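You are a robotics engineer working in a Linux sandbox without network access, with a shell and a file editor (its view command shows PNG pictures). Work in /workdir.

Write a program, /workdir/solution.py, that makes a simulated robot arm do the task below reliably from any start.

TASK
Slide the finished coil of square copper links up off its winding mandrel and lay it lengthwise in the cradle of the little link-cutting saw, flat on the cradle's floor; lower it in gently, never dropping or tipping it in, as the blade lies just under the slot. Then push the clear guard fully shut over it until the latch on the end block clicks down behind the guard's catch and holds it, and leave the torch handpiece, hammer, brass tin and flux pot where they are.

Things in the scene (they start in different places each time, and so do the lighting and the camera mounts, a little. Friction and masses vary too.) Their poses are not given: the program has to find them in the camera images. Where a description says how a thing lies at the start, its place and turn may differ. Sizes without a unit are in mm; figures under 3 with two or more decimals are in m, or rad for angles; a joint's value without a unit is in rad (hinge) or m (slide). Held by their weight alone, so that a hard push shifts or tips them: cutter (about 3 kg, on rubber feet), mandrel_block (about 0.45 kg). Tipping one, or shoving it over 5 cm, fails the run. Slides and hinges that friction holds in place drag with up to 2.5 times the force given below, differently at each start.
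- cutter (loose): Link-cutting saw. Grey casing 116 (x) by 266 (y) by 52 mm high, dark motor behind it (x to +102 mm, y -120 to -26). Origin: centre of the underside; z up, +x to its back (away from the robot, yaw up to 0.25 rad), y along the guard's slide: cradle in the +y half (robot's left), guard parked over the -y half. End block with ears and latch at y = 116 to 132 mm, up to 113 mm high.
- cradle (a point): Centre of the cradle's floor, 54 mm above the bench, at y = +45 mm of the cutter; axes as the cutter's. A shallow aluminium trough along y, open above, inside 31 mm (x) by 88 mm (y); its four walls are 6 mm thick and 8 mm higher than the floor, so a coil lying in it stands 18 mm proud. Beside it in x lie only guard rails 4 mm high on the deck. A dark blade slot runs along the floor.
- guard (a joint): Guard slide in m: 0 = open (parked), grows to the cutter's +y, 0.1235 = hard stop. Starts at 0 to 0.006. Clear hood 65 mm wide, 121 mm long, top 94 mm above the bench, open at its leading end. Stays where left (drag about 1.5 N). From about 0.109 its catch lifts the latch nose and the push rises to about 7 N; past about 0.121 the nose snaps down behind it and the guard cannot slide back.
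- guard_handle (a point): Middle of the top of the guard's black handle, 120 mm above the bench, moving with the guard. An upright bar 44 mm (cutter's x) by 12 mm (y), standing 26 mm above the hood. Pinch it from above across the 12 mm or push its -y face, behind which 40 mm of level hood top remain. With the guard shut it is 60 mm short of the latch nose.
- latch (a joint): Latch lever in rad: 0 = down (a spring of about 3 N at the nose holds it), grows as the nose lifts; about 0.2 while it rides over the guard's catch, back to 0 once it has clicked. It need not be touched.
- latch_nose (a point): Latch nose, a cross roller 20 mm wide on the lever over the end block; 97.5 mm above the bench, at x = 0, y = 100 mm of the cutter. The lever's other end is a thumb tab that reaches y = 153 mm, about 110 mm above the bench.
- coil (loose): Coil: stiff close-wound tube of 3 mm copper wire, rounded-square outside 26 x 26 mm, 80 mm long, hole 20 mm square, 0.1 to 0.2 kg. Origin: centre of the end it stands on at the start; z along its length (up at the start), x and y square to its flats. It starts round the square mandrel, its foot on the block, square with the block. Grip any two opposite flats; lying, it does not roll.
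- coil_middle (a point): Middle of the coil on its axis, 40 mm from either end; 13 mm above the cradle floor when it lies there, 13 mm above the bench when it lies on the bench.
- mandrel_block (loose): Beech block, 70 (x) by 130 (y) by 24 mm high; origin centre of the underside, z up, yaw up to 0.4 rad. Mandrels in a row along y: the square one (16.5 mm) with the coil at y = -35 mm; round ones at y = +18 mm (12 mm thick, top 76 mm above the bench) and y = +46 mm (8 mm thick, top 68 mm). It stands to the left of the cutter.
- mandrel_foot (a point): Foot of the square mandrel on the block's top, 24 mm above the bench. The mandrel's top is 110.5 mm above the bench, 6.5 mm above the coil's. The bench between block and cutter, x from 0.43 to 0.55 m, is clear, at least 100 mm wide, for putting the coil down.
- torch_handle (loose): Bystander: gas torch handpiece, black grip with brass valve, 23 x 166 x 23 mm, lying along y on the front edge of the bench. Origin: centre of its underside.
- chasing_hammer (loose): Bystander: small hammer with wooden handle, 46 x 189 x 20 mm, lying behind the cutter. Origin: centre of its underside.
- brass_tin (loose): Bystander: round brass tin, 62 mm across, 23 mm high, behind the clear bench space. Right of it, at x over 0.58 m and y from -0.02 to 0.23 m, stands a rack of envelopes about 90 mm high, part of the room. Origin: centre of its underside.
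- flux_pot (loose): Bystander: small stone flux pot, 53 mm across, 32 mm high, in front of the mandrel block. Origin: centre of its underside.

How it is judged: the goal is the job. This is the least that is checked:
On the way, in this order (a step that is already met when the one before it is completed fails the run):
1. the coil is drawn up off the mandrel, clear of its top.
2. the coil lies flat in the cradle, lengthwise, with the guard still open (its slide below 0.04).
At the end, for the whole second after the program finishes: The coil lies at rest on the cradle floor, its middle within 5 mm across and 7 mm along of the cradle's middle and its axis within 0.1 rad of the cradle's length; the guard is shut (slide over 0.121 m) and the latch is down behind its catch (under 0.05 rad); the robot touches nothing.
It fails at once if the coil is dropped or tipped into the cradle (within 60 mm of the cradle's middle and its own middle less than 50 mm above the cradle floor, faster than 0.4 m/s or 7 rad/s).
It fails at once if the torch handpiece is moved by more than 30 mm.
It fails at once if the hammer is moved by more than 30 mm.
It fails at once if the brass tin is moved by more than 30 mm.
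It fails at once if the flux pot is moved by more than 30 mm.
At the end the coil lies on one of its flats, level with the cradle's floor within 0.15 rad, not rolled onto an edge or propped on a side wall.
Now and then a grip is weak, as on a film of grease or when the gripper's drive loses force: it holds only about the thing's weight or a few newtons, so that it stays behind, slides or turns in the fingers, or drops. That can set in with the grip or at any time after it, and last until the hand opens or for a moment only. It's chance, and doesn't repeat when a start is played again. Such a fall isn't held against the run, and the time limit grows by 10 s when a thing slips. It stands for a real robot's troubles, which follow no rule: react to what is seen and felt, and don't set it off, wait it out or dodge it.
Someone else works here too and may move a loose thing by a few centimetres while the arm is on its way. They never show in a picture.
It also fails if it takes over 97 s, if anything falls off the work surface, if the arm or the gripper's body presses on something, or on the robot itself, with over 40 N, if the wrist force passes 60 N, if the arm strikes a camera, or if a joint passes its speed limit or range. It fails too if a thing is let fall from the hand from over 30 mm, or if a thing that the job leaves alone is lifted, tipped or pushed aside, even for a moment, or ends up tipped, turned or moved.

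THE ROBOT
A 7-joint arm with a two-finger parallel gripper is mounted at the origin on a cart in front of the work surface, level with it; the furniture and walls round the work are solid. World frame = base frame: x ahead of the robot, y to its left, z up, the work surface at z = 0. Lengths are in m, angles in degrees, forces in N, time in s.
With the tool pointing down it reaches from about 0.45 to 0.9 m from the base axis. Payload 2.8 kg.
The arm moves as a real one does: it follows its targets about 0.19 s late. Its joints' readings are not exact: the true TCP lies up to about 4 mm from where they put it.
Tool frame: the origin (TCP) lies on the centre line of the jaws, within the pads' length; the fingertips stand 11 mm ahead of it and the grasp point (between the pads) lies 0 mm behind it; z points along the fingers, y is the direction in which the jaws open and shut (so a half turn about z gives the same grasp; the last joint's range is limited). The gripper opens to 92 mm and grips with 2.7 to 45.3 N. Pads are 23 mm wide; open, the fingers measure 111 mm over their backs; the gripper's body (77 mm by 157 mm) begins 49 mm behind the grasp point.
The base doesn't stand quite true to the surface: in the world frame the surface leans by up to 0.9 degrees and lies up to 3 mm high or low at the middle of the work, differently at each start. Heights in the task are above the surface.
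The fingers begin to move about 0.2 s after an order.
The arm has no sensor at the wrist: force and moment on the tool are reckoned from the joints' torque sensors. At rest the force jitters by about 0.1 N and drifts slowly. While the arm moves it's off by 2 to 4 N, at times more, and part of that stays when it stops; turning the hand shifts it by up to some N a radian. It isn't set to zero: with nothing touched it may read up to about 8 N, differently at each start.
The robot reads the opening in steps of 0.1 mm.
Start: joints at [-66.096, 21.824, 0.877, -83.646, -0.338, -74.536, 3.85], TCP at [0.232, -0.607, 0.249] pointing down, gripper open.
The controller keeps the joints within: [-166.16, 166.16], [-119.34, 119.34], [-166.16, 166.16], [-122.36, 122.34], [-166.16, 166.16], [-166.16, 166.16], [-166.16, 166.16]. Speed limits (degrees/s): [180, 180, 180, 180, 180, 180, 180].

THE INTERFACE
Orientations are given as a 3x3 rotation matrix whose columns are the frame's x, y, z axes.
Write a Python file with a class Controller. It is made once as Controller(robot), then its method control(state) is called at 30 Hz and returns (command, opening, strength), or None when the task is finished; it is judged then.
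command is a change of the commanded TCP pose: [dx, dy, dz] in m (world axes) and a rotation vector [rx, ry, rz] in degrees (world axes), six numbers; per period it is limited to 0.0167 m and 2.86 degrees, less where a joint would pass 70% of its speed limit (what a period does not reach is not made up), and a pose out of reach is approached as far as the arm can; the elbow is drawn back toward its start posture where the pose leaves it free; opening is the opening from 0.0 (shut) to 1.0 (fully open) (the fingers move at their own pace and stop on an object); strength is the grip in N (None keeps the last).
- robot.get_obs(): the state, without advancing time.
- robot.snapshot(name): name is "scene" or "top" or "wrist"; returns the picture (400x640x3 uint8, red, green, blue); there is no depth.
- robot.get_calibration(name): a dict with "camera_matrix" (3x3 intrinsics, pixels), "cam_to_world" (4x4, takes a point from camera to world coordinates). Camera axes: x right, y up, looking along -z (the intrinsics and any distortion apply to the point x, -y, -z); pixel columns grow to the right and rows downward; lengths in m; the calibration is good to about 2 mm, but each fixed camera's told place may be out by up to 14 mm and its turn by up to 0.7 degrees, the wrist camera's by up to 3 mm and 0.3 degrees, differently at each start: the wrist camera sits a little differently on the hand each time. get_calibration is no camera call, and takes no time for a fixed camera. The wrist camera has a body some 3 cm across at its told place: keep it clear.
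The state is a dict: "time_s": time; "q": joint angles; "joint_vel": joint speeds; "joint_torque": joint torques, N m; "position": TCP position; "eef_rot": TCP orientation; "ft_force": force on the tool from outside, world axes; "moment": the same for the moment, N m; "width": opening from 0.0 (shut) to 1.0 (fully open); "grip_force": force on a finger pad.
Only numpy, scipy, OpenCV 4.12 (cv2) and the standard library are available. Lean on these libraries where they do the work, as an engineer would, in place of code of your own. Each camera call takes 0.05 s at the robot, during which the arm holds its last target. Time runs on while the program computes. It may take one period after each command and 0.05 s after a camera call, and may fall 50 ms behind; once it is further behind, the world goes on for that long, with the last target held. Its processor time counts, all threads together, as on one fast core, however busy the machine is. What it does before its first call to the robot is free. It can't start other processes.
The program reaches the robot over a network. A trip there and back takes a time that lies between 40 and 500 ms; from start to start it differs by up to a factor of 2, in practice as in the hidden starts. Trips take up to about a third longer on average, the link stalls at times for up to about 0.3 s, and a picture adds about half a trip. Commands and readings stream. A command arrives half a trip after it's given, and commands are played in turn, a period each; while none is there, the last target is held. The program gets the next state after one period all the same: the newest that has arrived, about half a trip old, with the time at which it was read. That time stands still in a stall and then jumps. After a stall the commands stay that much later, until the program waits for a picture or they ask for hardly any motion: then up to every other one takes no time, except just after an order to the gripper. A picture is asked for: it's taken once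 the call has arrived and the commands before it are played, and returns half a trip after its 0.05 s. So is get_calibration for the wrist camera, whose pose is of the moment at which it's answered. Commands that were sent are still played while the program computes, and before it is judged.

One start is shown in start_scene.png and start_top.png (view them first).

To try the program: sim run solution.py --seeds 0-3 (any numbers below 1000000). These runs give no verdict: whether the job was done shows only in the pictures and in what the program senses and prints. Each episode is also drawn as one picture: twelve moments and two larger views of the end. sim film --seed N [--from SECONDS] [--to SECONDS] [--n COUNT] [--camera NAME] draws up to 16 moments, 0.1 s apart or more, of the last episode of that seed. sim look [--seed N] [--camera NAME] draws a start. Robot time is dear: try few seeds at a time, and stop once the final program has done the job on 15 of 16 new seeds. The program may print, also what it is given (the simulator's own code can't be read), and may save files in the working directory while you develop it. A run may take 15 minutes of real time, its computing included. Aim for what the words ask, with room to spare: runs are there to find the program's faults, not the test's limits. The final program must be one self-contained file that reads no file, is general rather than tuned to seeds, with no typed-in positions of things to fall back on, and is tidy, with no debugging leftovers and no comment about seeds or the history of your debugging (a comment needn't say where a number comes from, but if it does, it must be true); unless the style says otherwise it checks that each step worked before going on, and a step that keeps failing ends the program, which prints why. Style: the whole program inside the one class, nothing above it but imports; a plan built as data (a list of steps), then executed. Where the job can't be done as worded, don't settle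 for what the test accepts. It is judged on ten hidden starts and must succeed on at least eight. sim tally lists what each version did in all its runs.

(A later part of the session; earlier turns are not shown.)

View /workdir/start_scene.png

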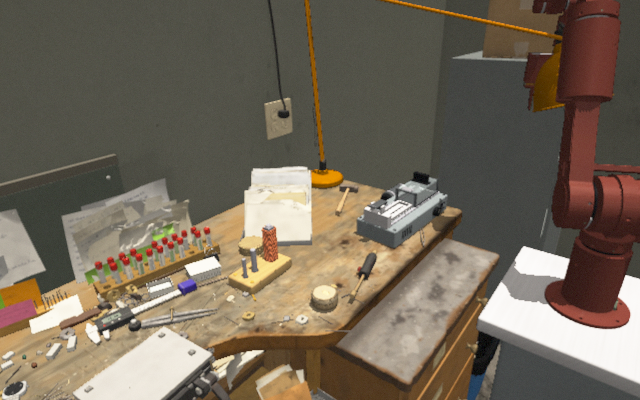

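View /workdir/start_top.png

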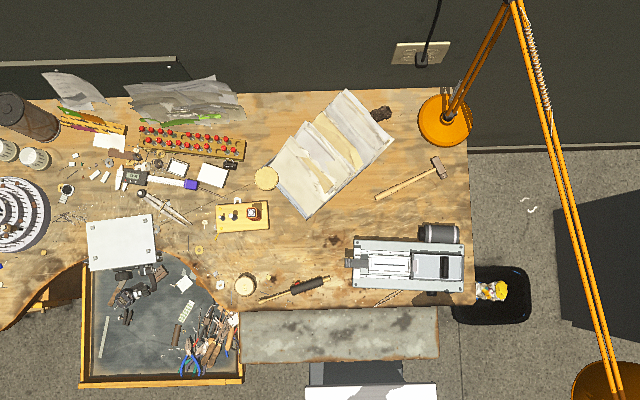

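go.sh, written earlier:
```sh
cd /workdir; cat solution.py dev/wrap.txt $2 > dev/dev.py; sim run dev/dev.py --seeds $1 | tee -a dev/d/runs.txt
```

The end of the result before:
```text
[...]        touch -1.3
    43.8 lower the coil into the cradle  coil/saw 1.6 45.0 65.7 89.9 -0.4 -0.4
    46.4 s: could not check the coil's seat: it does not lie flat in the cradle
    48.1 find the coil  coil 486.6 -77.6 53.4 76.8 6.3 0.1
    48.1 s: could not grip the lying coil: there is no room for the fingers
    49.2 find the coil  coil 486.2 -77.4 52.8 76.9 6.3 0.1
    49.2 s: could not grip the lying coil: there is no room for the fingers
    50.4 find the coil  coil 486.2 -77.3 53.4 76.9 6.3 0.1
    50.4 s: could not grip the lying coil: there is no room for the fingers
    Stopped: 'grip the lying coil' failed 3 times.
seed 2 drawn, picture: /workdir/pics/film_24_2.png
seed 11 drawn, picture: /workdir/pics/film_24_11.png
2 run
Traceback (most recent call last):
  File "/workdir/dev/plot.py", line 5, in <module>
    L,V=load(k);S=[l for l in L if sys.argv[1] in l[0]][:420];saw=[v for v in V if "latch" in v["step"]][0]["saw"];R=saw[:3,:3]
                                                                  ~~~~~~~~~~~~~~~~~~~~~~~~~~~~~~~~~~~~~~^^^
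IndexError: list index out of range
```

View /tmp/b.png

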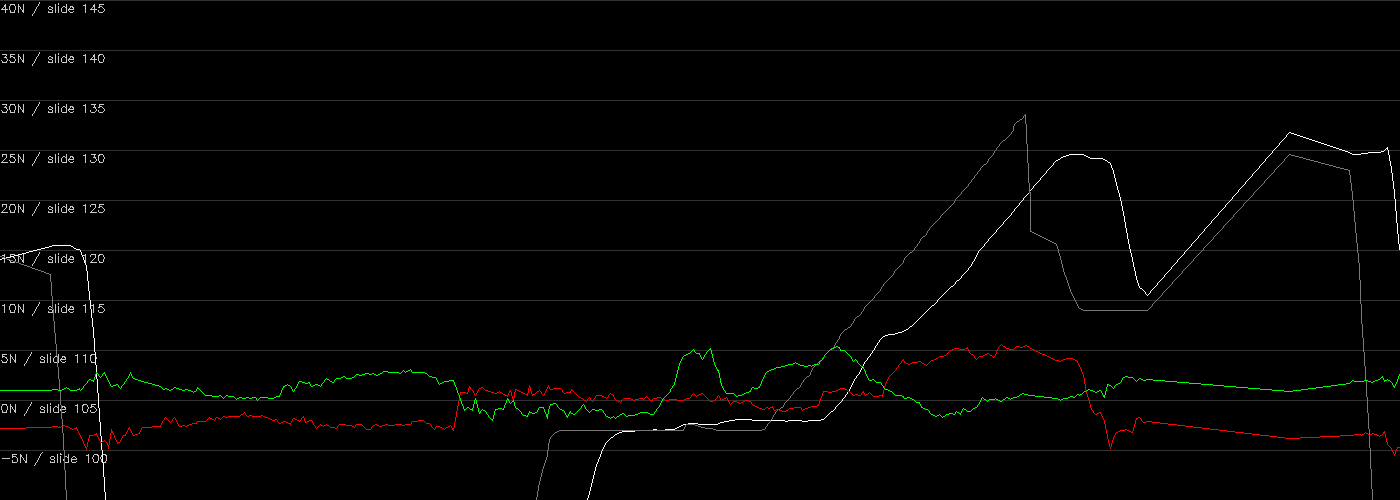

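```bash
cd /workdir; python3 -m dev.plot push 56915898; cat > dev/t8.py <<'E'
from dev.v import *
from dev.t1x import six
L,V=load(sys.argv[1]);out=[]
for i in map(int,sys.argv[2:]):
    c,v=mk(V[i]);s=c.seat();p=c.fit_outline([v],s,(.01,.01,0,0,0,.2),(10,5,3));print(i,six(np.linalg.inv(s)@p),six(np.linalg.inv(s)@c.fit_ribs(v,p)),six(np.linalg.inv(s)@c.recognise_coil(v,s)),c.overlap(v,c.coil_blob(v)[0],p))
    im=cv2.resize(V[i]['img'][70:290,270:410,::-1],None,fx=4,fy=4,interpolation=cv2.INTER_CUBIC)
    f=lambda q:((q-[270,70]+.5)*4).astype('i4')
    cv2.polylines(im,[cv2.convexHull(f(c.project(v,c.apply(p,c.coil_shape()))))],1,(255,255,0));out.append(im)
cv2.imwrite('/tmp/a.png',np.hstack(out))
E
python3 -m dev.t8 17cf46bc 12 13;  python3 -m dev.f 17cf46bc 41.5 44 3
```

View /tmp/a.png

View /tmp/b.png

```text
12 [ 1.  -0.5  0.  -0.2  0.   0. ] [ 0.5 -0.6 -2.5 -0.2  0.   0. ] [ 1.1 -0.6 -5.6 -0.2  6.3  0.1] 0.8900821225521163
13 [ 0.7 -1.   0.   0.7  0.   0. ] [-0.1 -1.2 -2.7  0.7  0.   0. ] [ 0.1 -2.  -9.  -1.   6.2  0.2] 0.8665141113653699
41.52 lower the co [484.6 -77.1  72.9] [484.6 -77.3  77. ] [-2.4  1.2 -4.2] 0 26.0 35.0
41.59 lower the co [484.6 -77.1  72.1] [484.6 -77.3  76.4] [-2.3  1.6 -4.6] 0 26.0 35.0
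41.73 lower the co [484.6 -77.1  71.3] [484.6 -77.3  75.3] [-2.7  1.4 -4.1] 0 26.0 35.0
41.83 lower the co [484.6 -77.1  70.5] [484.6 -77.3  74.4] [-2.9  1.2 -4.3] 0 26.0 35.0
41.93 lower the co [484.6 -77.1  69.7] [484.6 -77.3  73.6] [-3.3  2.  -4.2] 0 26.0 35.0
42.02 lower the co [484.6 -77.1  68.9] [484.6 -77.3  72.9] [-3.4  2.1 -4.1] 0 26.0 35.0
42.13 lower the co [484.6 -77.1  68.1] [484.6 -77.3  72. ] [-3.3  1.9 -3.7] 0 26.0 35.0
42.22 lower the co [484.6 -77.1  67.4] [484.6 -77.3  71.4] [-3.1  1.8 -3.6] 0 26.0 35.0
42.33 lower the co [484.6 -77.1  67.4] [484.8 -77.3  70.9] [-4.6  2.5  1.4] 0 26.0 35.0
42.43 lower the co [484.6 -77.1  67.4] [485.2 -77.4  70.8] [-4.7  2.5  5.8] 0 26.0 35.0
42.52 lower the co [484.6 -77.1  67.4] [485.5 -77.4  70.7] [-5.6  2.9  8.9] 0 26.0 35.0
42.63 lower the co [484.6 -77.1  67.4] [485.8 -77.5  70.6] [-6.   3.  11.6] 0 26.0 35.0
42.73 lower the co [484.6 -77.1  68.7] [486.  -77.5  70.6] [-6.2  2.9 12.1] 0 26.0 35.0
42.83 lower the co [484.6 -77.1  70.6] [486.1 -77.6  70.6] [-6.5  3.1 12.4] 0 26.0 35.0
42.92 lower the co [484.6 -77.1  71.1] [486.1 -77.6  70.5] [-6.8  2.9 12.7] 25 26.0 35.0
43.03 lower the co [484.6 -77.1  71.1] [486.1 -77.6  70.6] [-6.8  2.7 12.6] 27 26.0 35.0
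43.13 lower the co [484.6 -77.1  71.1] [486.  -77.6  70.6] [-5.2  1.9 10.9] 28 26.0 35.0
43.23 lower the co [484.6 -77.1  71.1] [485.9 -77.7  70.8] [-3.4  1.1  6.5] 48 26.0 35.0
43.33 lower the co [484.6 -77.1  71.1] [485.8 -77.7  70.8] [-3.2  1.4  4.9] 48 26.0 35.0
43.42 lower the co [484.6 -77.1  71.1] [485.8 -77.7  70.8] [-3.1  1.6  4.5] 48 26.0 35.0
43.53 lower the co [484.6 -77.1  71.1] [484.6 -77.2  70.4] [-2.5  1.2 -1.4] 48 27.2 0.0
43.62 lower the co [484.6 -77.1  71.1] [484.6 -77.1  70.3] [-2.5  1.4 -1.9] 48 29.5 0.0
43.73 lower the co [484.6 -77.1  71.1] [484.4 -77.1  70.4] [-2.7  1.7 -1.6] 48 44.9 0.0
43.80 check the co [484.6 -77.1  74.6] [484.5 -77.2  70.6] [-2.5  1.6 -1.5] 48 47.2 0.0
43.80 check the co [484.6 -77.1  83.5] [484.5 -77.2  70.6] [-2.5  1.6 -1.5] 48 47.2 0.0
```

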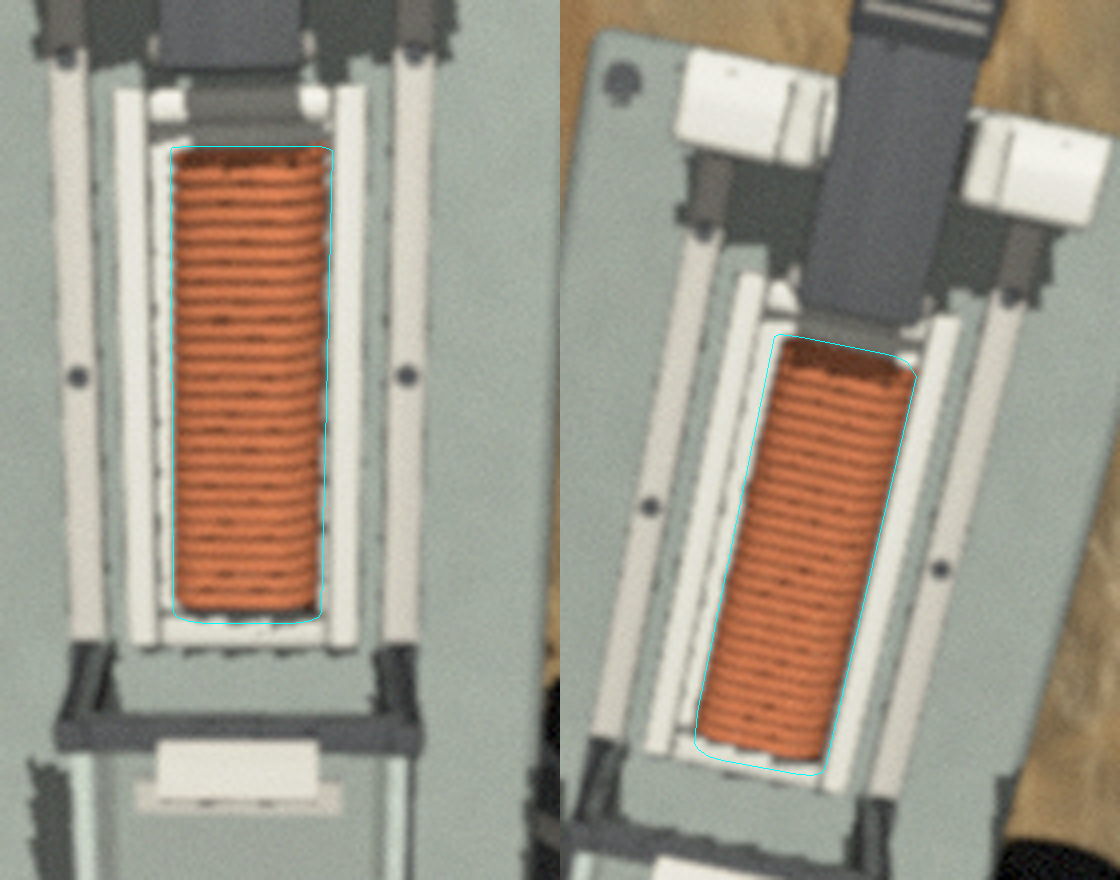

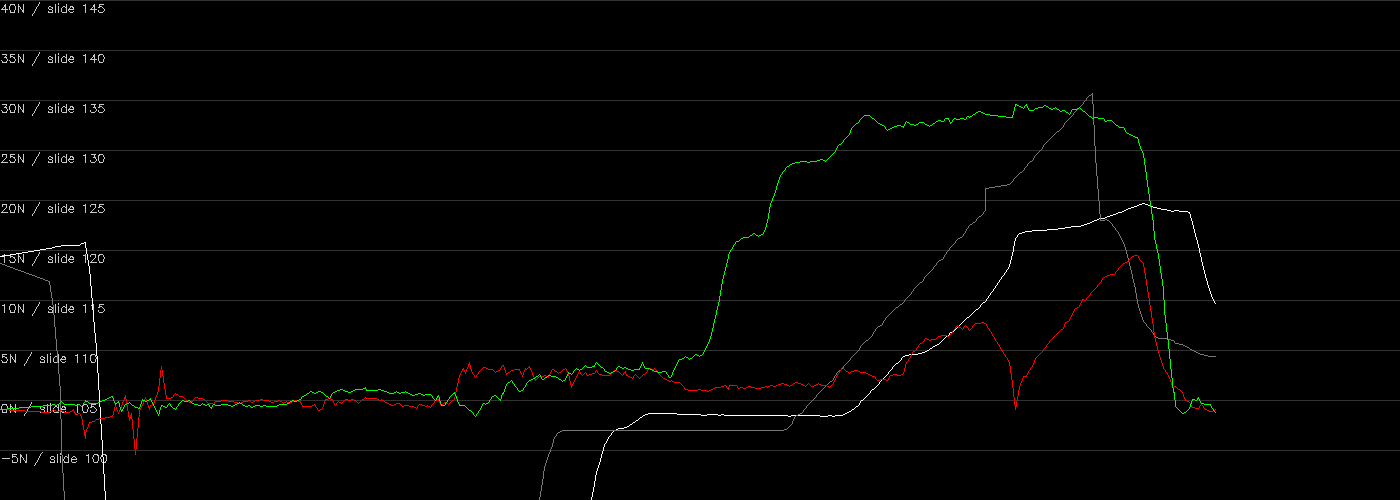

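```bash
cd /workdir; python3 - <<'E'
from dev.ed import *
between("            upright, *lying = (","        if score(coil) < 0.7:",'''            upright, level, *leaning = (max((self.pose(self.unproject(view, centre, self.saw[2, 3] + height), *angles)
                                             for height, *angles in family), key=score) for family in families)
            fits += [self.fit_standing([view], upright, (12, 6, 3)), self.fit_lying(view, level, (12, 5))]
            leaning = [self.fit_lying(view, start, (12, 5)) for start in leaning if score(start) > 0.55]
            fits += [fit for fit in leaning if abs(fit[2, 0]) > 0.22]
        coil = max(fits, key=lambda fit: score(fit) - 0.04 * (0.22 < abs(fit[2, 0]) < 0.99))
''')
rep("if not fits or score(fits[0]) < 0.88:","if not fits or score(fits[0]) < 0.85:")
rep("        cv2.fillConvexPoly(seen, outline, 1)\n","        cv2.fillConvexPoly(seen, outline, 1)\n        cv2.polylines(seen, [outline], True, 1, 2)\n")
rep('self.state["position"][2] + 0.0005','self.state["position"][2] + 0.0012')
rep('''        for yaw, lean, along in product((0.0, np.pi), (0.0, -0.1, -0.2, -0.3), (0.0, -0.012, 0.012)):''','''        for yaw, lean, (along, up) in product((0.0, np.pi), (0.0, -0.1, -0.2, -0.3),
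                                              ((0.0, 0.0), (0.0, 0.004), (-0.014, 0.0), (0.014, 0.0))):''')
rep("0.0103 - 0.008 * lean","0.0103 + up - 0.008 * lean")
rep("min(room, 0.004) * 10 + reach * 2 + 0.01 * lean - 0.5 * abs(along)","min(room, 0.003) * 10 + reach * 2 + 0.01 * lean - 0.5 * abs(along) - 2 * up")
between("    def find_saw(","    def find_coil",'''    def find_saw(self):
        yield from self.look_for_saw(self.saw_lookout(), tilt=0.012)

''')
rep('''        yield from self.go([self.saw_lookout()])
        view = self.wrist_view()
        self.saw = self.fit_saw(view, 0.05, tilt=0.006)
''','''        view = yield from self.look_for_saw(self.saw_lookout(), tilt=0.006)
''')
rep('''        yield from self.go([self.at_height(self.hand(), height + 0.012), self.at_height(hand, height)], speed=0.16)
        self.look_with_coil()
''','''        yield from self.travel([self.at_height(self.hand(), height + 0.012), self.at_height(hand, height)], speed=0.16)
        self.check_grasp((yield from self.look_for_saw(self.at_height(hand, height))))
''')
rep('''            self.look_with_coil()
            hand =''','''            view = self.wrist_view()
            self.update_saw(view)
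            self.check_grasp(view)
            hand =''')
rep("        self.saw = self.fit_saw(view, 0.04)\n","        self.update_saw(view)\n")
between("    def look_with_coil(","        if self.clearance(self.cradle_hand()",'''    def look_for_saw(self, hand, tilt=0.0):
        """Finds the saw from `hand` or, if shadows spoil that view, from nearby. Returns the view."""
        for shift in ((0.0, 0.0, 0.0), (0.025, 0.0, 0.03), (0.0, -0.02, 0.07)):
            yield from self.go([self.pose(shift) @ hand])
            view = self.wrist_view()
            if self.update_saw(view, tilt):
                return view
        raise self.Failure("the saw's screws and slot are not seen")

    def check_grasp(self, view):
        self.held = self.fit_held(view)
''')
rep('''    def fit_saw(self, view, search, tilt=0.0):
        """The saw's pose from its screw heads and blade slot, up to `search` from where it was.
        Only a view of the whole saw can tell its `tilt` as well."""''','''    def update_saw(self, view, tilt=0.0):
        """Takes the saw's pose from its screw heads and blade slot; returns whether they were
        found. Only a view of the whole saw can also tell how far it `tilt`s."""''')
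rep("reach = 2 * round(search / pitch / 2)","reach = round(0.06 / pitch)")
rep('''            if len(rows) < 6:
                raise self.Failure("the saw's screws and slot are not seen")
            return [(view, *map(np.array, zip(*rows)))]''','''            return [(view, *map(np.array, zip(*rows)))] if rows else []''')
rep('''        if agreeing < 7:
            raise self.Failure("the saw's screws and slot do not fit")
        return saw''','''        if agreeing >= 7:
            self.saw = saw
        return agreeing >= 7''')
save()
t=open('dev/wrap.txt').read()
t=t.replace("    def touch_down","""    def update_saw(s,v,tilt=0.):
        o=s.refine;n=[]
        def rf(*a):
            r=o(*a);n.append(r[1]);return r
        s.refine=rf;r=super().update_saw(v,tilt);del s.refine;s.N=getattr(s,'N',[])+n
        if not r: print('   saw not found',n)
        return r
    def touch_down""").replace("        if r is None or","        if r is None: print('agree',s.N)\n        if r is None or").replace("print('%.1f'%s.state['time_s'],st.name,x)","if x: print('%.1f'%s.state['time_s'],st.name.replace(' the',''),x)").replace(" or len(s.L)%600==0"," or (len(s.L)>2500 and len(s.L)%100==0)")
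open('dev/wrap.txt','w').write(t)
E
python3 -m dev.t8 17cf46bc 12 13; bash dev/go.sh 3-8
```

```text
12 [ 1.  -0.5  0.  -0.2  0.   0. ] [ 0.5 -0.6 -2.5 -0.2  0.   0. ] [ 2.4 -0.2 -2.4 -0.4 -0.   0. ] 0.931875
13 [ 0.7 -1.   0.   0.7  0.   0. ] [-0.1 -1.2 -2.7  0.7  0.   0. ] [ 0.2 -1.2 -2.5  0.6 -0.   0. ] 0.8941058941058941
seed 3: ran (53.61 s, 1.07 s of it while the program computed)
  peaks (forces smoothed over 0.04 s; joint_speed as a share of its limit): {'wrist_N': 25.38, 'joint_speed': 0.34}; upsets: ['cutter was moved 25 mm at 4.5 s']
  printed:
    key 0553df17
    5.6 find saw  saw 456.3 -69.1 -6.8 3.7 -0.1 -0.1
    8.3 find coil  coil 525.9 275.5 55.3 74.0 90.0 0.0
    14.3 grip standing coil  coil 524.9 277.7 61.0 74.0 90.0 0.0 tcp/coil -20.0 0.0 7.5 0.0 -25.8 0.0 w 26.2
    16.8 draw coil up  tcp/coil -23.3 0.0 3.4 0.0 -25.8 0.0 w 26.0
       touch -1.5
    24.7 lay coil on bench  coil 472.0 188.9 8.8 90.0 0.0 0.0
    28.9 grip lying coil  coil 470.8 186.7 8.0 89.7 0.0 0.0 tcp/coil -0.0 0.0 11.1 0.0 -5.7 0.0 w 25.8
    32.3 carry coil to saw  saw 455.9 -69.2 -6.9 3.6 -0.1 -0.1 tcp/coil 0.2 0.0 10.8 0.0 -5.7 0.0 w 25.8
       touch -0.9
    37.1 lower coil into cradle  coil/saw -0.0 45.0 66.0 89.7 0.2 0.0
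    39.1 check coil's seat  saw 456.0 -69.2 -7.0 3.6 -0.1 -0.1 coil/saw -0.7 47.1 64.5 89.4 -0.1 0.1
    50.8 push guard shut  saw 456.0 -69.2 -7.0 3.6 -0.1 -0.1
    52.2 check latch  saw 456.2 -69.4 -6.6 3.5 -0.1 -0.1 slide 123.3
    52.2 s: the coil is in the cradle and the guard is latched.
    agree [22, 13, 7, 10, 13]
seed 4: ran (64.93 s, 0.97 s of it while the program computed)
  peaks (forces smoothed over 0.04 s; joint_speed as a share of its limit): {'wrist_N': 26.32, 'joint_speed': 0.47}
  printed:
    key e8494abe
    6.3 find saw  saw 517.5 -88.9 0.1 -11.5 -0.1 0.0
    9.3 find coil  coil 581.9 276.2 59.7 12.6 90.0 0.0
    15.2 grip standing coil  coil 581.9 274.6 63.9 102.6 90.0 0.0 tcp/coil -20.0 0.0 7.5 0.0 -25.8 0.0 w 26.0
    17.9 draw coil up  tcp/coil -17.6 0.0 4.3 0.0 -25.8 0.0 w 26.0
       touch 1.8
    25.8 lay coil on bench  coil 455.0 185.4 13.0 90.0 0.0 0.0
    30.9 grip lying coil  coil 455.3 183.6 15.8 89.8 0.0 0.0 tcp/coil 0.0 0.0 10.3 0.0 0.0 0.0 w 25.8
    31.5 s: could not carry the coil to the saw: it slipped out of the fingers
    33.8 find coil  coil 452.5 182.7 15.7 89.5 0.0 0.0
    39.0 grip lying coil  coil 452.4 183.0 15.8 89.8 0.0 0.0 tcp/coil 0.0 0.0 10.3 0.0 0.0 0.0 w 25.8
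    43.0 carry coil to saw  saw 517.1 -89.4 0.0 -11.7 -0.1 0.0 tcp/coil -0.1 0.0 9.7 0.0 0.0 0.0 w 25.8
       touch 0.6
    48.2 lower coil into cradle  coil/saw 1.6 45.2 67.6 90.0 0.0 -0.2
    50.4 check coil's seat  saw 517.8 -89.0 0.4 -11.5 -0.1 0.0 coil/saw -1.3 46.1 66.3 90.3 0.0 0.1
    61.8 push guard shut  saw 517.8 -89.0 0.4 -11.5 -0.1 0.0
    63.4 check latch  saw 517.6 -89.8 0.5 -11.6 -0.1 -0.0 slide 123.8
    63.4 s: the coil is in the cradle and the guard is latched.
    agree [24, 13, 12, 12, 15]
seed 5: ran (53.53 s, 0.82 s of it while the program computed)
  peaks (forces smoothed over 0.04 s; joint_speed as a share of its limit): {'wrist_N': 29.5, 'joint_speed': 0.33}
  printed:
    key 20e5c9c3
    6.0 find saw  saw 457.7 -71.2 -5.1 -6.2 -0.0 0.0
    8.4 find coil  coil 485.0 281.8 60.1 -17.8 90.0 0.0
    14.0 grip standing coil  coil 484.9 282.4 64.1 72.2 90.0 0.0 tcp/coil -20.0 0.0 7.5 0.0 -25.8 0.0 w 26.1
    16.5 draw coil up  tcp/coil -19.1 0.0 6.9 0.0 -25.8 0.0 w 26.1
       touch 2.4
    24.0 lay coil on bench  coil 472.0 183.9 11.3 90.0 0.0 0.0
    28.2 grip lying coil  coil 471.9 182.7 11.3 89.3 0.0 0.0 tcp/coil 0.0 0.0 10.3 0.0 0.0 0.0 w 26.0
    31.5 carry coil to saw  saw 456.9 -72.0 -5.6 -6.5 -0.0 0.0 tcp/coil 0.1 0.0 9.7 0.0 0.0 0.0 w 26.0
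       touch -1.7
    36.7 lower coil into cradle  coil/saw 1.7 44.9 65.2 89.8 -0.3 -0.4
    39.0 check coil's seat  saw 457.2 -71.4 -3.8 -6.4 -0.0 0.0 coil/saw 1.0 46.2 64.6 89.7 0.0 0.0
    50.6 push guard shut  saw 457.2 -71.4 -3.8 -6.4 -0.0 0.0
    52.1 check latch  saw 457.9 -71.0 -5.8 -6.4 -0.1 0.0 slide 122.3
    52.1 s: the coil is in the cradle and the guard is latched.
    agree [22, 11, 10, 10, 15]
seed 6: ran (58.78 s, 0.97 s of it while the program computed)
  peaks (forces smoothed over 0.04 s; joint_speed as a share of its limit): {'wrist_N': 27.26, 'joint_speed': 0.48}
  printed:
    key dd9eb586
    6.2 find saw  saw 474.1 -97.4 0.9 -3.5 -0.0 -0.1
    9.1 find coil  coil 587.8 307.6 59.1 -5.4 90.0 0.0
    15.7 grip standing coil  coil 588.0 309.1 65.1 84.6 90.0 0.0 tcp/coil -20.0 0.0 7.5 0.0 -25.8 0.0 w 26.1
    18.5 draw coil up  tcp/coil -18.6 0.0 5.3 0.0 -25.8 0.0 w 26.1
       touch 0.9
    26.6 lay coil on bench  coil 455.0 239.2 14.1 90.0 0.0 0.0
    31.8 grip lying coil  coil 455.1 237.1 15.7 90.1 0.0 0.0 tcp/coil 0.0 0.0 10.3 0.0 0.0 0.0 w 26.0
    35.9 carry coil to saw  saw 474.2 -98.0 0.6 -3.7 -0.0 -0.1 tcp/coil -0.0 0.0 9.7 0.0 0.0 0.0 w 26.0
       touch -0.2
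    41.3 lower coil into cradle  coil/saw 1.3 44.8 66.8 90.1 -0.0 -0.4
    43.9 check coil's seat  saw 473.1 -97.8 -0.5 -3.7 -0.0 -0.1 coil/saw 0.0 46.1 65.9 89.6 -0.1 0.0
    55.6 push guard shut  saw 473.1 -97.8 -0.5 -3.7 -0.0 -0.1
    57.3 check latch  saw 474.1 -97.7 -0.8 -3.7 -0.1 -0.1 slide 123.0
    57.3 s: the coil is in the cradle and the guard is latched.
    agree [24, 11, 12, 12, 15]
seed 7: ran (56.93 s, 0.92 s of it while the program computed)
  peaks (forces smoothed over 0.04 s; joint_speed as a share of its limit): {'wrist_N': 29.06, 'joint_speed': 0.43}
  printed:
    key 15d32320
    6.3 find saw  saw 447.5 -50.9 -3.8 -7.8 -0.0 -0.0
    9.1 find coil  coil 521.7 327.4 60.9 15.4 90.0 0.0
    15.3 grip standing coil  coil 521.1 327.9 65.4 105.4 90.0 0.0 tcp/coil -20.0 0.0 7.5 0.0 -25.8 0.0 w 26.0
    17.9 draw coil up  tcp/coil -17.2 0.0 5.3 0.0 -25.8 0.0 w 26.0
       touch 0.6
    26.0 lay coil on bench  coil 455.0 249.0 13.0 90.0 0.0 0.0
    31.1 grip lying coil  coil 455.6 247.8 13.8 89.2 0.0 0.0 tcp/coil -0.0 0.0 11.1 0.0 -5.7 0.0 w 25.8
    34.9 carry coil to saw  saw 447.3 -51.8 -3.8 -7.9 -0.0 -0.0 tcp/coil -0.2 0.0 10.8 0.0 -5.7 0.0 w 25.8
       touch -0.7
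    40.0 lower coil into cradle  coil/saw 1.0 45.1 66.4 89.6 -0.2 -0.3
    42.0 check coil's seat  saw 447.5 -51.4 -3.9 -7.7 -0.0 -0.0 coil/saw 0.4 46.5 66.1 89.9 -0.0 0.0
    53.8 push guard shut  saw 447.5 -51.4 -3.9 -7.7 -0.0 -0.0
    55.4 check latch  saw 447.7 -51.3 -2.7 -8.0 -0.1 -0.1 slide 123.5
    55.4 s: the coil is in the cradle and the guard is latched.
    agree [24, 12, 10, 12, 16]
seed 8: ran (55.24 s, 1.33 s of it while the program computed)
  peaks (forces smoothed over 0.04 s; joint_speed as a share of its limit): {'wrist_N': 26.76, 'joint_speed': 0.34}; upsets: ['cutter was moved 16 mm at 32.2 s']
  printed:
    key 69c577a8
    6.2 find saw  saw 464.0 -62.5 -1.9 8.2 -0.1 -0.1
    8.7 find coil  coil 581.0 274.2 55.7 -5.3 90.0 0.0
    14.5 grip standing coil  coil 580.5 275.6 61.9 84.7 90.0 0.0 tcp/coil -20.0 0.0 7.5 0.0 -25.8 0.0 w 26.0
    17.0 draw coil up  tcp/coil -18.6 0.0 5.6 0.0 -25.8 0.0 w 26.0
       touch -0.3
    25.3 lay coil on bench  coil 472.0 205.7 10.9 90.0 0.0 0.0
    29.9 grip lying coil  coil 473.0 204.8 11.8 90.0 0.0 0.0 tcp/coil 0.0 0.0 10.3 0.0 0.0 0.0 w 26.0
    33.4 carry coil to saw  saw 472.1 -50.3 -3.0 7.9 -0.1 -0.1 tcp/coil 0.0 0.0 10.0 0.0 0.0 0.0 w 26.0
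       touch -0.4
    38.6 lower coil into cradle  coil/saw 1.2 44.8 66.6 90.2 -0.0 -0.4
    40.7 check coil's seat  saw 472.8 -50.0 -3.0 8.2 -0.1 -0.1 coil/saw -0.1 46.0 66.1 90.1 -0.1 0.1
    52.1 push guard shut  saw 472.8 -50.0 -3.0 8.2 -0.1 -0.1
    53.7 check latch  saw 473.1 -49.3 -3.7 7.7 -0.1 -0.2 slide 123.0
    53.7 s: the coil is in the cradle and the guard is latched.
    agree [24, 15, 11, 12, 15]
seed 3 drawn, picture: /workdir/pics/film_30_3.png
seed 4 drawn, picture: /workdir/pics/film_30_4.png
seed 5 drawn, picture: /workdir/pics/film_30_5.png
seed 6 drawn, picture: /workdir/pics/film_30_6.png
seed 7 drawn, picture: /workdir/pics/film_30_7.png
seed 8 drawn, picture: /workdir/pics/film_30_8.png
6 run
```

```bash
cd /workdir && cat solution.py | sed -n 1,520p
```

```bash
cd /workdir && cat solution.py | sed -n '521,$p'
```

View /workdir/pics/film_30_4.png

```text
from collections import Counter, namedtuple
from itertools import product

import cv2
import numpy as np
from scipy.ndimage import uniform_filter1d
from scipy.optimize import least_squares
from scipy.spatial.transform import Rotation


class Controller:
    """Takes a coil off its mandrel, lays it in the saw's cradle and latches the guard.

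    The standing coil is gripped with the hand leaning far over, drawn off, turned level and laid
    on the bench. There it is gripped again from above and lowered into the cradle.

    Poses are 4x4 matrices in m and rad. The coil's frame has its origin in the coil's middle, x
    along it (down while it stands) and y across the flats that are gripped. The hand's yaw is the
    direction of its camera side; a positive lean tips the wrist to that side.
    """

    class Failure(Exception):
        """A step did not work; the message says why."""

    Step = namedtuple("Step", "name action needed resume_at")
    View = namedtuple("View", "image matrix camera hand free")

    RATE = 30
    MAX_FAILURES = 3
    POINT_DOWN = np.diag([1.0, -1.0, -1.0, 1.0])

    # Arm and hand.
    SHOULDER = np.array([0.0, 0.0, 0.2105])
    UPPER_ARM, FOREARM, WRIST_OFFSET, TOOL_LENGTH = 0.4877, 0.4838, 0.04, 0.2844
    ELBOW_LIMIT, LAST_JOINT_LIMIT = np.radians(122.3), np.radians(155)
    FULL_OPENING, NARROW_OPENING = 0.092, 0.042
    FIRM_GRIP, LIGHT_GRIP = 35.0, 10.0
    BUMP_FORCE, TOUCH_FORCE, STOP_FORCE, BEARING_FORCE = 22.0, 3.0, 9.5, 22.0
    ARM_STIFFNESS = 4500.0
    HAND_BOXES = (((-0.030, -0.079, -0.145), (0.030, 0.079, -0.049)),    # body
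                  ((-0.045, -0.050, -0.135), (-0.030, 0.050, -0.055)),   # housing on its back
                  ((-0.060, -0.022, -0.125), (-0.045, 0.022, -0.060)),
                  ((0.051, -0.029, -0.152), (0.091, 0.011, -0.112)),     # camera
                  ((-0.030, -0.030, -0.230), (0.030, 0.030, -0.145)),    # last link
                  ((-0.075, -0.075, -0.350), (0.075, 0.075, -0.230)))    # wrist

    # The room: heights that clear the lamp and the things on the bench, and the free strip.
    OVER_LAMP, LOOK_HEIGHT, CARRY_HEIGHT = 0.56, 0.195, 0.128
    FREE_STRIP = (0.43, 0.55)
    RACK_BOXES = (((0.58, -0.02, 0.0), (0.66, 0.23, 0.09)), ((0.55, 0.13, 0.0), (0.58, 0.19, 0.04)))

    # The things, each in its own frame.
    COIL_HALF = np.array([0.040, 0.013, 0.013])
    OUTLINE_HALF_LENGTH, OUTLINE_FLAT, OUTLINE_CORNER = 0.0388, 0.0073, 0.0055   # as the ribbed coil looks
    RIB_SPACING, RIB_HEIGHT = 0.00308, 0.0125
    COIL_ON_BLOCK = np.array([0.0, -0.035, 0.064])
    BLOCK_BOXES = (((-0.035, -0.065, 0.0), (0.035, 0.065, 0.024)),
                   ((-0.006, 0.012, 0.0), (0.006, 0.024, 0.076)),
                   ((-0.004, 0.042, 0.0), (0.004, 0.050, 0.068)))
    MANDREL_BOX = ((-0.008, -0.043, 0.0), (0.008, -0.027, 0.1105))
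    SAW_BOXES = (((-0.058, -0.133, 0.0), (0.058, 0.133, 0.052)),     # casing
                 ((0.058, -0.120, 0.0), (0.102, -0.026, 0.056)),     # motor
                 ((-0.0215, -0.005, 0.0), (0.0215, 0.095, 0.062)),   # cradle
                 ((-0.038, 0.116, 0.0), (0.038, 0.132, 0.092)),      # end block
                 ((-0.016, 0.096, 0.0), (0.016, 0.153, 0.113)),      # latch
                 ((-0.033, -0.130, 0.0), (0.033, -0.002, 0.098)),    # parked hood
                 ((-0.022, -0.090, 0.0), (0.022, -0.071, 0.120)))    # its handle
    CRADLE = np.array([0.0, 0.045, 0.054])
    RAIL_SCREWS = np.array(list(product((-0.0295, 0.0295), (-0.120, -0.065, 0.045, 0.100), (0.0545,))))
    CORNER_SCREWS = np.array(list(product((-0.050, 0.050), (-0.124, 0.124), (0.051,))))
    SLOT = np.array([(0.0, y, 0.054) for y in np.linspace(0.013, 0.077, 9)])
    GUARD_TRAVEL, LATCHED = 0.1235, 0.121
    HANDLE_BACK, FLANGE_FRONT, HOOD_TOP = -0.0875, -0.073, 0.094   # with the guard parked

    def __init__(self, robot):
        self.robot = robot
        self.state = robot.get_obs()
        self.target = self.to_angles(self.hand())
        self.opening, self.strength = self.FULL_OPENING, self.FIRM_GRIP
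        self.wrist_matrix = self.mount = None
        self.saw = self.block = self.coil = None
        self.held = None
        self.first_guess = None
        self.coil_views = []
        self.off_mandrel = False
        self.slide, self.guard_pushed = 0.0, False
        self.commands = self.execute(self.make_plan())

    def control(self, state):
        self.state = state
        command = next(self.commands, None)
        if command is None:
            return None
        return command, self.opening / self.FULL_OPENING, self.strength

    # ------------------------------------------------------------------ plan

    def make_plan(self):
        """Each step has an action that checks its own result, a condition under which it is
        needed, and the step at which the plan resumes if it fails."""
        def always():
            return True

        def holding():
            return self.held is not None

        def unseated():
            return not self.seated()

        table = (
            ("calibrate the wrist camera", self.calibrate, always, None),
            ("survey the bench", self.survey, always, None),
            ("cross over the lamp", self.cross_lamp, always, None),
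            ("find the saw", self.find_saw, always, None),
            ("put down what is held", self.lay_on_bench, holding, None),
            ("find the coil", self.find_coil, always, None),
            ("grip the standing coil", self.grip_standing, self.standing, "put down what is held"),
            ("draw the coil up", self.draw_up, holding, "put down what is held"),
            ("lay the coil on the bench", self.lay_on_bench, holding, "put down what is held"),
            ("grip the lying coil", self.grip_lying, unseated, "put down what is held"),
            ("carry the coil to the saw", self.carry_to_saw, holding, "put down what is held"),
            ("lower the coil into the cradle", self.lower_in, holding, "put down what is held"),
            ("check the coil's seat", self.check_seat, always, "put down what is held"),
            ("push the guard shut", self.push_guard, always, "check the latch"),
            ("check the latch", self.check_latch, always, "push the guard shut"),
        )
        return [self.Step(name, action, needed, resume_at or name)
                for name, action, needed, resume_at in table]

    def execute(self, plan):
        names = [step.name for step in plan]
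        failures = Counter()
        index = 0
        while index < len(plan):
            step = plan[index]
            try:
                if step.needed():
                    yield from step.action()
                index += 1
            except self.Failure as failure:
                failures[step.name] += 1
                print(f"{self.state['time_s']:.1f} s: could not {step.name}: {failure}")
                if failures[step.name] >= self.MAX_FAILURES:
                    print(f"Stopped: '{step.name}' failed {self.MAX_FAILURES} times.")
                    return
                index = names.index(step.resume_at)
        print(f"{self.state['time_s']:.1f} s: the coil is in the cradle and the guard is latched.")

    # ------------------------------------------------------------------ steps

    def calibrate(self):
        """Corrects the wrist camera's told place by where it sees the finger pads."""
        yield from self.pause(0.1)
        told = self.robot.get_calibration("wrist")
        self.wrist_matrix = told["camera_matrix"]
        self.state = self.robot.get_obs()
        self.mount = np.linalg.inv(self.hand()) @ told["cam_to_world"]
        view = self.wrist_view()
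        self.mount = np.linalg.inv(self.fit_pads(view)) @ view.camera

    def survey(self):
        """Finds the saw and the coil roughly in the fixed cameras while the arm is out of their way."""
        yield from self.pause(0.03)
        self.saw = self.spot_saw(self.fixed_view("top"))
        self.first_guess = self.spot_coil(self.fixed_view("scene"), self.COIL_ON_BLOCK[2])

    def cross_lamp(self):
        start, goal = self.hand(), self.saw_lookout()
        yield from self.travel([self.at_height(start, self.OVER_LAMP),
                                self.hand_pose((goal[0, 3], max(goal[1, 3], -0.08), self.OVER_LAMP), 0.8),
                                goal], speed=0.42)

    def find_saw(self):
        yield from self.look_for_saw(self.saw_lookout(), tilt=0.012)

    def find_coil(self):
        """Looks for the coil wherever it may be and works out how it stands or lies."""
        yield from self.rise(0.15)
        self.opening = self.FULL_OPENING
        guess = self.first_guess if self.coil is None else self.coil[:3, 3]
        for camera in ("scene", "top", "scene", "top"):
            if guess is not None:
                place = (max(guess[0], 0.43), guess[1] + 0.01, self.LOOK_HEIGHT)
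                yield from self.go([self.hand_pose(place, np.pi / 2)])
                view, looked_at = self.wrist_view(), guess
                guess = self.spot_coil(view)
                if guess is not None and np.linalg.norm((guess - looked_at)[:2]) < 0.05:
                    self.coil_views = [view]
                    self.set_coil(self.recognise_coil(view))
                    return
            if guess is None:
                guess = self.spot_coil(self.fixed_view(camera))
        raise self.Failure("no camera sees it")

    def grip_standing(self):
        self.coil, grasp = self.choose_standing_grasp()
        self.opening = self.FULL_OPENING
        yield from self.grip(grasp, stand_offs=(0.075, 0.012))

    def draw_up(self):
        """Lifts the standing coil clear of the mandrel; if it slides in the fingers, puts it back."""
        start, gripped = self.hand(), self.held
        lift = self.saw[2, 3] + self.CARRY_HEIGHT - (self.coil[2, 3] - self.COIL_HALF[0])
        if (yield from self.move([self.shifted(start, z=lift)], speed=0.07, limit=12.0)):
            yield from self.release()
            raise self.Failure("it binds on the mandrel")
        yield from self.settle()
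        self.held = self.fit_held(self.wrist_view())
        sag = (start @ (gripped - self.held))[2, 3]
        if sag > 0.008:
            yield from self.touch_down(self.shifted(start, z=sag), margin=0.008)
            yield from self.release()
            raise self.Failure(f"it slid {sag * 1000:.0f} mm in the fingers")
        self.off_mandrel = True

    def lay_on_bench(self):
        """Turns the held coil level and lays it on the free strip. If it has swung down in the
        fingers, its low end is set down first and the rest is lowered about that end."""
        spot, hand = self.choose_spot()
        clear = self.saw[2, 3] + self.CARRY_HEIGHT + 0.03
        yield from self.rise(clear)
        height = max(self.target[2], clear)
        yield from self.go([self.at_height(hand, height), self.shifted(hand, z=0.085)], speed=0.16)
        self.held = self.fit_held(self.wrist_view())
        axis = np.linalg.inv(spot) @ hand @ self.held[:, 0]
        droop = np.arctan2(-axis[2], axis[0])
        edge = self.pose(self.COIL_HALF * (np.sign(droop), 0, -1))
        in_coil = np.linalg.inv(edge) @ np.linalg.inv(self.held)
        arc = [hand.copy() for _ in range(7)]
        for pose, angle in zip(arc, np.linspace(droop, 0.0, len(arc))):
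            pose[:3, 3] = (spot @ edge @ self.pose(pitch=angle) @ in_coil)[:3, 3]
        end = arc[-1]
        end[2, 3] = max(end[2, 3], spot[2, 3] + 0.003)
        if abs(droop) > 0.12:
            yield from self.travel([self.at_height(arc[0], self.target[2]), self.shifted(arc[0], z=0.004)], speed=0.08)
            self.strength = self.LIGHT_GRIP
            yield from self.travel([self.shifted(pose, z=0.006) for pose in arc], speed=0.05)
        yield from self.touch_down(end, margin=0.009)
        rest = self.hand()
        yield from self.release()
        self.coil, self.coil_views = spot, []
        yield from self.travel([self.shifted(rest, z=0.05)])

    def grip_lying(self):
        self.coil, grasp = self.choose_lying_grasp()
        yield from self.grip(grasp, stand_offs=(0.07, 0.02))

    def carry_to_saw(self):
        hand = self.cradle_hand()
        height = hand[2, 3] + self.CARRY_HEIGHT - self.CRADLE[2]
        yield from self.travel([self.at_height(self.hand(), height + 0.012), self.at_height(hand, height)], speed=0.16)
        self.check_grasp((yield from self.look_for_saw(self.at_height(hand, height))))

    def lower_in(self):
        rim = 0.016
        for _ in range(3):
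            before = self.cradle_hand()
            yield from self.go([self.at_height(before, self.target[2]), self.shifted(before, z=rim)], speed=0.1)
            view = self.wrist_view()
            self.update_saw(view)
            self.check_grasp(view)
            hand = self.cradle_hand()
            if np.linalg.norm(hand[:2, 3] - before[:2, 3]) < 0.005:
                break
            yield from self.rise(hand[2, 3] + self.CARRY_HEIGHT - self.CRADLE[2])
        else:
            raise self.Failure("the cradle keeps shifting")
        yield from self.travel([self.shifted(hand, z=rim - 0.003)], speed=0.03)
        short = yield from self.touch_down(hand, margin=0.005)
        if short > 0.0055:
            raise self.Failure(f"it met something {short * 1000:.0f} mm above the floor")
        self.coil = self.hand() @ self.held
        yield from self.release()

    def check_seat(self):
        yield from self.rise(0.13)
        self.opening = self.FULL_OPENING
        yield from self.go([self.saw @ self.hand_pose((0.0, 0.02, 0.18), np.pi / 2)])
        view = self.wrist_view()
        self.update_saw(view)
        self.coil = self.recognise_coil(view, self.seat())
        if not self.seated():
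            raise self.Failure("it does not lie flat in the cradle")

    def push_guard(self):
        """Pushes the back of the guard's handle with the shut fingers up to the hard stop. The
        latch takes about as much force as slides the whole saw, so over the last stretch the
        fingers also bear down on the hood, which makes the saw's feet grip."""
        lean, hover, latch_begins = -0.2, 0.118, 0.102
        tips = self.apply(self.hand_pose((0, 0, 0), 0.0, lean), np.array([(0.0115, 0, 0.011), (-0.0115, 0, 0.011)]))
        ahead, on_hood = tips[0, 0], self.HOOD_TOP - tips[1, 2]

        def pushing(slide, height):
            return self.saw @ self.hand_pose((0.0, self.HANDLE_BACK + slide - ahead, height), np.pi / 2, lean)

        def reached():
            return np.linalg.solve(self.saw, self.hand()[:, 3])[1] + ahead - self.HANDLE_BACK

        def at_stop(force):
            past = reached() - self.GUARD_TRAVEL
            return past > 0.002 or (past > -0.003 and -force @ self.saw[:3, 1] > self.STOP_FORCE)

        yield from self.rise(0.16)
        self.opening, self.strength = 0.0, self.FIRM_GRIP
        behind = self.slide - 0.012
        yield from self.go([pushing(behind, 0.16), pushing(behind, 0.14)])
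        yield from self.go([pushing(behind, hover)], speed=0.06, limit=8.0)
        rest = self.state["ft_force"].copy()
        self.guard_pushed = True
        start = max(latch_begins, self.slide - 0.002)
        yield from self.travel([pushing(start, hover)], speed=0.07, limit=12.0)
        height = on_hood - 0.002
        for _ in range(5):
            yield from self.travel([pushing(start, height)], speed=0.03, limit=self.BEARING_FORCE + 12)
            yield from self.settle()
            lacking = self.BEARING_FORCE - (self.state["ft_force"][2] - rest[2])
            if lacking < 3.0:
                break
            height -= min(lacking / self.ARM_STIFFNESS, 0.003)
        else:
            raise self.Failure("the hood is not felt under the fingers")
        rest[2] = self.state["ft_force"][2]
        yield from self.move([pushing(self.GUARD_TRAVEL + 0.016, height)], 0.011, self.BUMP_FORCE, rest, at_stop)
        slide = reached()
        yield from self.travel([pushing(slide, on_hood + 0.002), pushing(slide - 0.012, hover)], speed=0.06, limit=np.inf)
        yield from self.rise(0.16)

    def check_latch(self):
        """The sprung nose drops as soon as the catch has passed, so the guard's place tells."""
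        yield from self.rise(0.16)
        self.opening = self.FULL_OPENING
        view = yield from self.look_for_saw(self.saw_lookout(), tilt=0.006)
        self.slide = self.measure_slide(view)
        if self.slide < self.LATCHED:
            raise self.Failure(f"the guard has slid only {self.slide * 1000:.0f} mm")

    # ------------------------------------------------------------------ handling the coil

    def grip(self, grasp, stand_offs):
        """Closes in on the coil along the fingers, looking at each stand-off, and grips it.
        `grasp` is the hand's pose in the coil's frame."""
        far, near = (grasp @ self.pose((0, 0, -stand_off)) for stand_off in stand_offs)
        hand = self.coil @ far
        yield from self.go([self.at_height(hand, max(hand[2, 3], self.target[2] - 0.03)), hand])
        self.track_coil(self.wrist_view())
        yield from self.go([self.coil @ far, self.coil @ near], speed=0.1, limit=9.0)
        self.track_coil(self.wrist_view())
        self.opening = self.NARROW_OPENING
        yield from self.go([self.coil @ grasp], speed=0.05, limit=9.0)
        self.strength = self.FIRM_GRIP
        yield from self.work_fingers(0.0)
        width, force = self.width(), self.state["grip_force"]
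        if abs(width - 2 * self.COIL_HALF[1]) > 0.003 or force < self.FIRM_GRIP / 2:
            yield from self.release()
            raise self.Failure(f"the fingers closed to {width * 1000:.1f} mm with {force:.0f} N")
        self.held = np.linalg.inv(grasp)

    def release(self):
        """Eases the fingers off the coil, so that it settles between them."""
        self.held = None
        start = self.width()
        for self.opening in np.linspace(start - 0.001, start + 0.003, 8):
            yield np.zeros(6)
        yield from self.work_fingers(self.NARROW_OPENING + 0.006)

    def touch_down(self, hand, margin):
        """Lowers the coil until it is felt to land, then eases off. Returns how far above `hand`
        it landed."""
        gap = self.target[2] - hand[2, 3] - margin
        if gap > 0:
            yield from self.move([self.shifted(hand, z=margin)], 0.07 if gap > 0.02 else 0.02, 2 * self.TOUCH_FORCE + 1)
        rest = self.state["ft_force"]
        for depth, force in ((0.0045, self.TOUCH_FORCE), (0.008, self.TOUCH_FORCE + 2)):
            landed = yield from self.move([self.shifted(hand, z=-depth)], 0.008, force, rest)
            yield from self.settle()
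            short = self.state["position"][2] - hand[2, 3]
            if short < 0.0035 and (landed or self.state["ft_force"][2] - rest[2] > self.TOUCH_FORCE - 1):
                break
        yield from self.travel([self.at_height(self.to_pose(self.target), self.state["position"][2] + 0.0012)], 0.02, np.inf)
        return short

    def look_for_saw(self, hand, tilt=0.0):
        """Finds the saw from `hand` or, if shadows spoil that view, from nearby. Returns the view."""
        for shift in ((0.0, 0.0, 0.0), (0.025, 0.0, 0.03), (0.0, -0.02, 0.07)):
            yield from self.go([self.pose(shift) @ hand])
            view = self.wrist_view()
            if self.update_saw(view, tilt):
                return view
        raise self.Failure("the saw's screws and slot are not seen")

    def check_grasp(self, view):
        self.held = self.fit_held(view)
        if self.clearance(self.cradle_hand(), self.obstacles(), self.NARROW_OPENING) == 0:
            raise self.Failure("it has shifted too far in the fingers")

    def cradle_hand(self):
        """The hand's pose that puts the held coil on the cradle's floor."""
        for roll in (0.0, -0.02, -0.04, -0.06):
            hand = self.seat() @ self.pose(roll=roll) @ np.linalg.inv(self.held)
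            if self.reach_margin(hand) > 0.001:
                return hand
        raise self.Failure("the cradle is out of reach with this grip")

    def bench_height(self, y):
        """The bench's height between where the saw and the block were seen to stand."""
        stands = np.array([thing[1:3, 3] for thing in (self.saw, self.block) if thing is not None])
        return np.interp(y, *stands.T)

    def seat(self):
        """The coil's pose when it lies in the middle of the cradle."""
        return self.saw @ self.pose(self.CRADLE + (0, 0, self.COIL_HALF[2]), np.pi / 2)

    def standing(self):
        return abs(self.coil[2, 0]) > 0.75

    def seated(self):
        coil = np.linalg.inv(self.seat()) @ self.coil
        return bool(np.all(np.abs(coil[:3, 3]) < (0.0052, 0.004, 0.004)) and np.all(np.abs(coil[1:3, 0]) < 0.08))

    def block_under(self, coil):
        """The block's pose if the coil, at `coil`, is still on its mandrel; else None."""
        if self.off_mandrel or abs(coil[2, 0]) < 0.75:
            return None
        yaw = (np.arctan2(coil[1, 1], coil[0, 1]) + np.pi / 4) % (np.pi / 2) - np.pi / 4
        return self.pose(coil[:3, 3], yaw) @ self.pose(-self.COIL_ON_BLOCK)

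    def set_coil(self, coil):
        self.coil = coil
        if self.block_under(coil) is not None:
            self.block = self.block_under(coil)

    def track_coil(self, view):
        """Refines the coil's pose from all the close views taken of it."""
        outlines = self.copper_blobs(view)[:4]
        if max((self.overlap(view, outline, self.coil) for outline in outlines), default=0.0) < 0.3:
            raise self.Failure("it is no longer where it was seen")
        radii = (20, 10, 5, 3)
        seen = self.fit_standing([view], self.coil, radii, turn=0) if self.standing() else self.fit_lying(view, self.coil, radii)
        if (np.linalg.norm(seen[:3, 3] - self.coil[:3, 3]) > 0.016
                or max(self.overlap(view, outline, seen) for outline in outlines) < 0.6):
            raise self.Failure("it is no longer where it was seen")
        self.coil_views.append(view)
        self.set_coil(self.fit_standing(self.coil_views, seen, (4, 2), turn=0) if self.standing() else seen)

    # ------------------------------------------------------------------ choosing hand poses

    def saw_lookout(self):
        return self.saw @ self.hand_pose((0.0, 0.03, 0.24), np.pi / 2)

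    def choose_standing_grasp(self):
        """The flats and lean with most room; returns the coil's frame and the hand's pose in it."""
        cloud = self.obstacles(mandrel=self.off_mandrel)
        options = []
        for quarter, (lean, bonus) in product(range(4), ((1.12, 0.01), (0.8, 0.0))):
            coil = self.coil @ self.pose(roll=quarter * np.pi / 2)
            grasp = self.hand_pose((-0.020, 0.0, 0.0075), 0.0, lean - np.pi / 2)
            hand = coil @ grasp
            if self.reach_margin(hand) > 0.005:
                room = self.clearance(hand, cloud, self.FULL_OPENING)
                options.append((min(room, 0.004) * 10 + bonus + 0.02 * coil[1, 2], room, coil, grasp))
        return self.best(options, "there is no room for the hand")

    def choose_lying_grasp(self):
        """A grasp from above that has room here and puts the cradle within reach."""
        cloud = self.obstacles()
        options = []
        for yaw, lean, (along, up) in product((0.0, np.pi), (0.0, -0.1, -0.2, -0.3),
                                              ((0.0, 0.0), (0.0, 0.004), (-0.014, 0.0), (0.014, 0.0))):
            coil = self.coil @ self.pose(yaw=yaw)
            grasp = self.hand_pose((along, 0.0, 0.0103 + up - 0.008 * lean), 0.0, lean)
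            if self.reach_margin(coil @ grasp) > 0.002:
                room = self.clearance(coil @ grasp, cloud, self.NARROW_OPENING)
                reach = min(self.reach_margin(self.seat() @ grasp), 0.008)
                score = min(room, 0.003) * 10 + reach * 2 + 0.01 * lean - 0.5 * abs(along) - 2 * up + 0.003 * coil[1, 0]
                options.append((score, room, coil, grasp))
        return self.best(options, "there is no room for the fingers")

    def choose_spot(self):
        """Where on the free strip to lay the coil; returns its pose there and the hand's. The hand
        leans towards the saw, so as to hold the coil level. Where room is short it stays upright
        instead, or faces the other way."""
        cloud = self.obstacles()
        in_coil = np.linalg.inv(self.held)
        level = np.clip(np.arctan2(-in_coil[0, 2], -in_coil[2, 2]), -0.8, 0.0)
        saw_end = (self.saw @ (0.0, 0.133, 0.0, 1.0))[1]
        block_end = saw_end + 0.15 if self.block is None else (self.block @ (0.0, -0.065, 0.0, 1.0))[1]
        middle, half_width = np.mean(self.FREE_STRIP), np.ptp(self.FREE_STRIP) / 2
        spots = []
        for x, y, turn in product((-0.035, -0.018, 0.0, 0.018), np.arange(block_end - 0.04, saw_end + 0.045, -0.01)[:10],
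                                  (-0.4, 0.0, 0.4)):
            spot = self.pose((middle + x, y, self.bench_height(y) + self.COIL_HALF[2]), np.pi / 2 + turn)
            regrips = [spot @ self.hand_pose((0.0, 0.0, 0.01), yaw) for yaw in (0.0, np.pi)]
            if abs(x) + 0.04 * abs(turn) + 0.022 < half_width and self.reach_margin(regrips[0]) > 0.006:
                room = min(self.distance(cloud, spot, [(-self.COIL_HALF, self.COIL_HALF)]) - 0.004,
                           max(self.clearance(hand, cloud, self.NARROW_OPENING) for hand in regrips))
                spots.append((spot, room, 0.005 * abs(turn) + 0.05 * abs(x)))
        options = []
        for rank, (yaw, lean) in enumerate(product((0.0, np.pi), (level, 0.0))):
            for spot, room, cost in spots:
                spot = spot @ self.pose(yaw=yaw)
                hand = spot @ self.hand_pose(in_coil[:3, 3], 0.0, lean)
                if room > 0 and self.reach_margin(hand) > 0.006:
                    room = min(room, self.clearance(hand, cloud, self.NARROW_OPENING))
                    options.append((min(room, 0.02) - cost - 0.002 * rank, room, spot, hand))
            if any(option[1] > 0.01 for option in options):
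                break
        return self.best(options, "there is no free place on the bench")

    def best(self, options, complaint):
        """The rest of the best-scoring (score, room, ...) option among those that have room."""
        options = [option for option in options if option[1] > 0.0]
        if not options:
            raise self.Failure(complaint)
        return max(options, key=lambda option: option[0])[2:]

    def obstacles(self, mandrel=True):
        """Points on the tops of the saw, the block and the rack."""
        things = [(self.saw, self.SAW_BOXES), (np.eye(4), self.RACK_BOXES)]
        if self.block is not None:
            things.append((self.block, self.BLOCK_BOXES + (self.MANDREL_BOX,) * mandrel))
```

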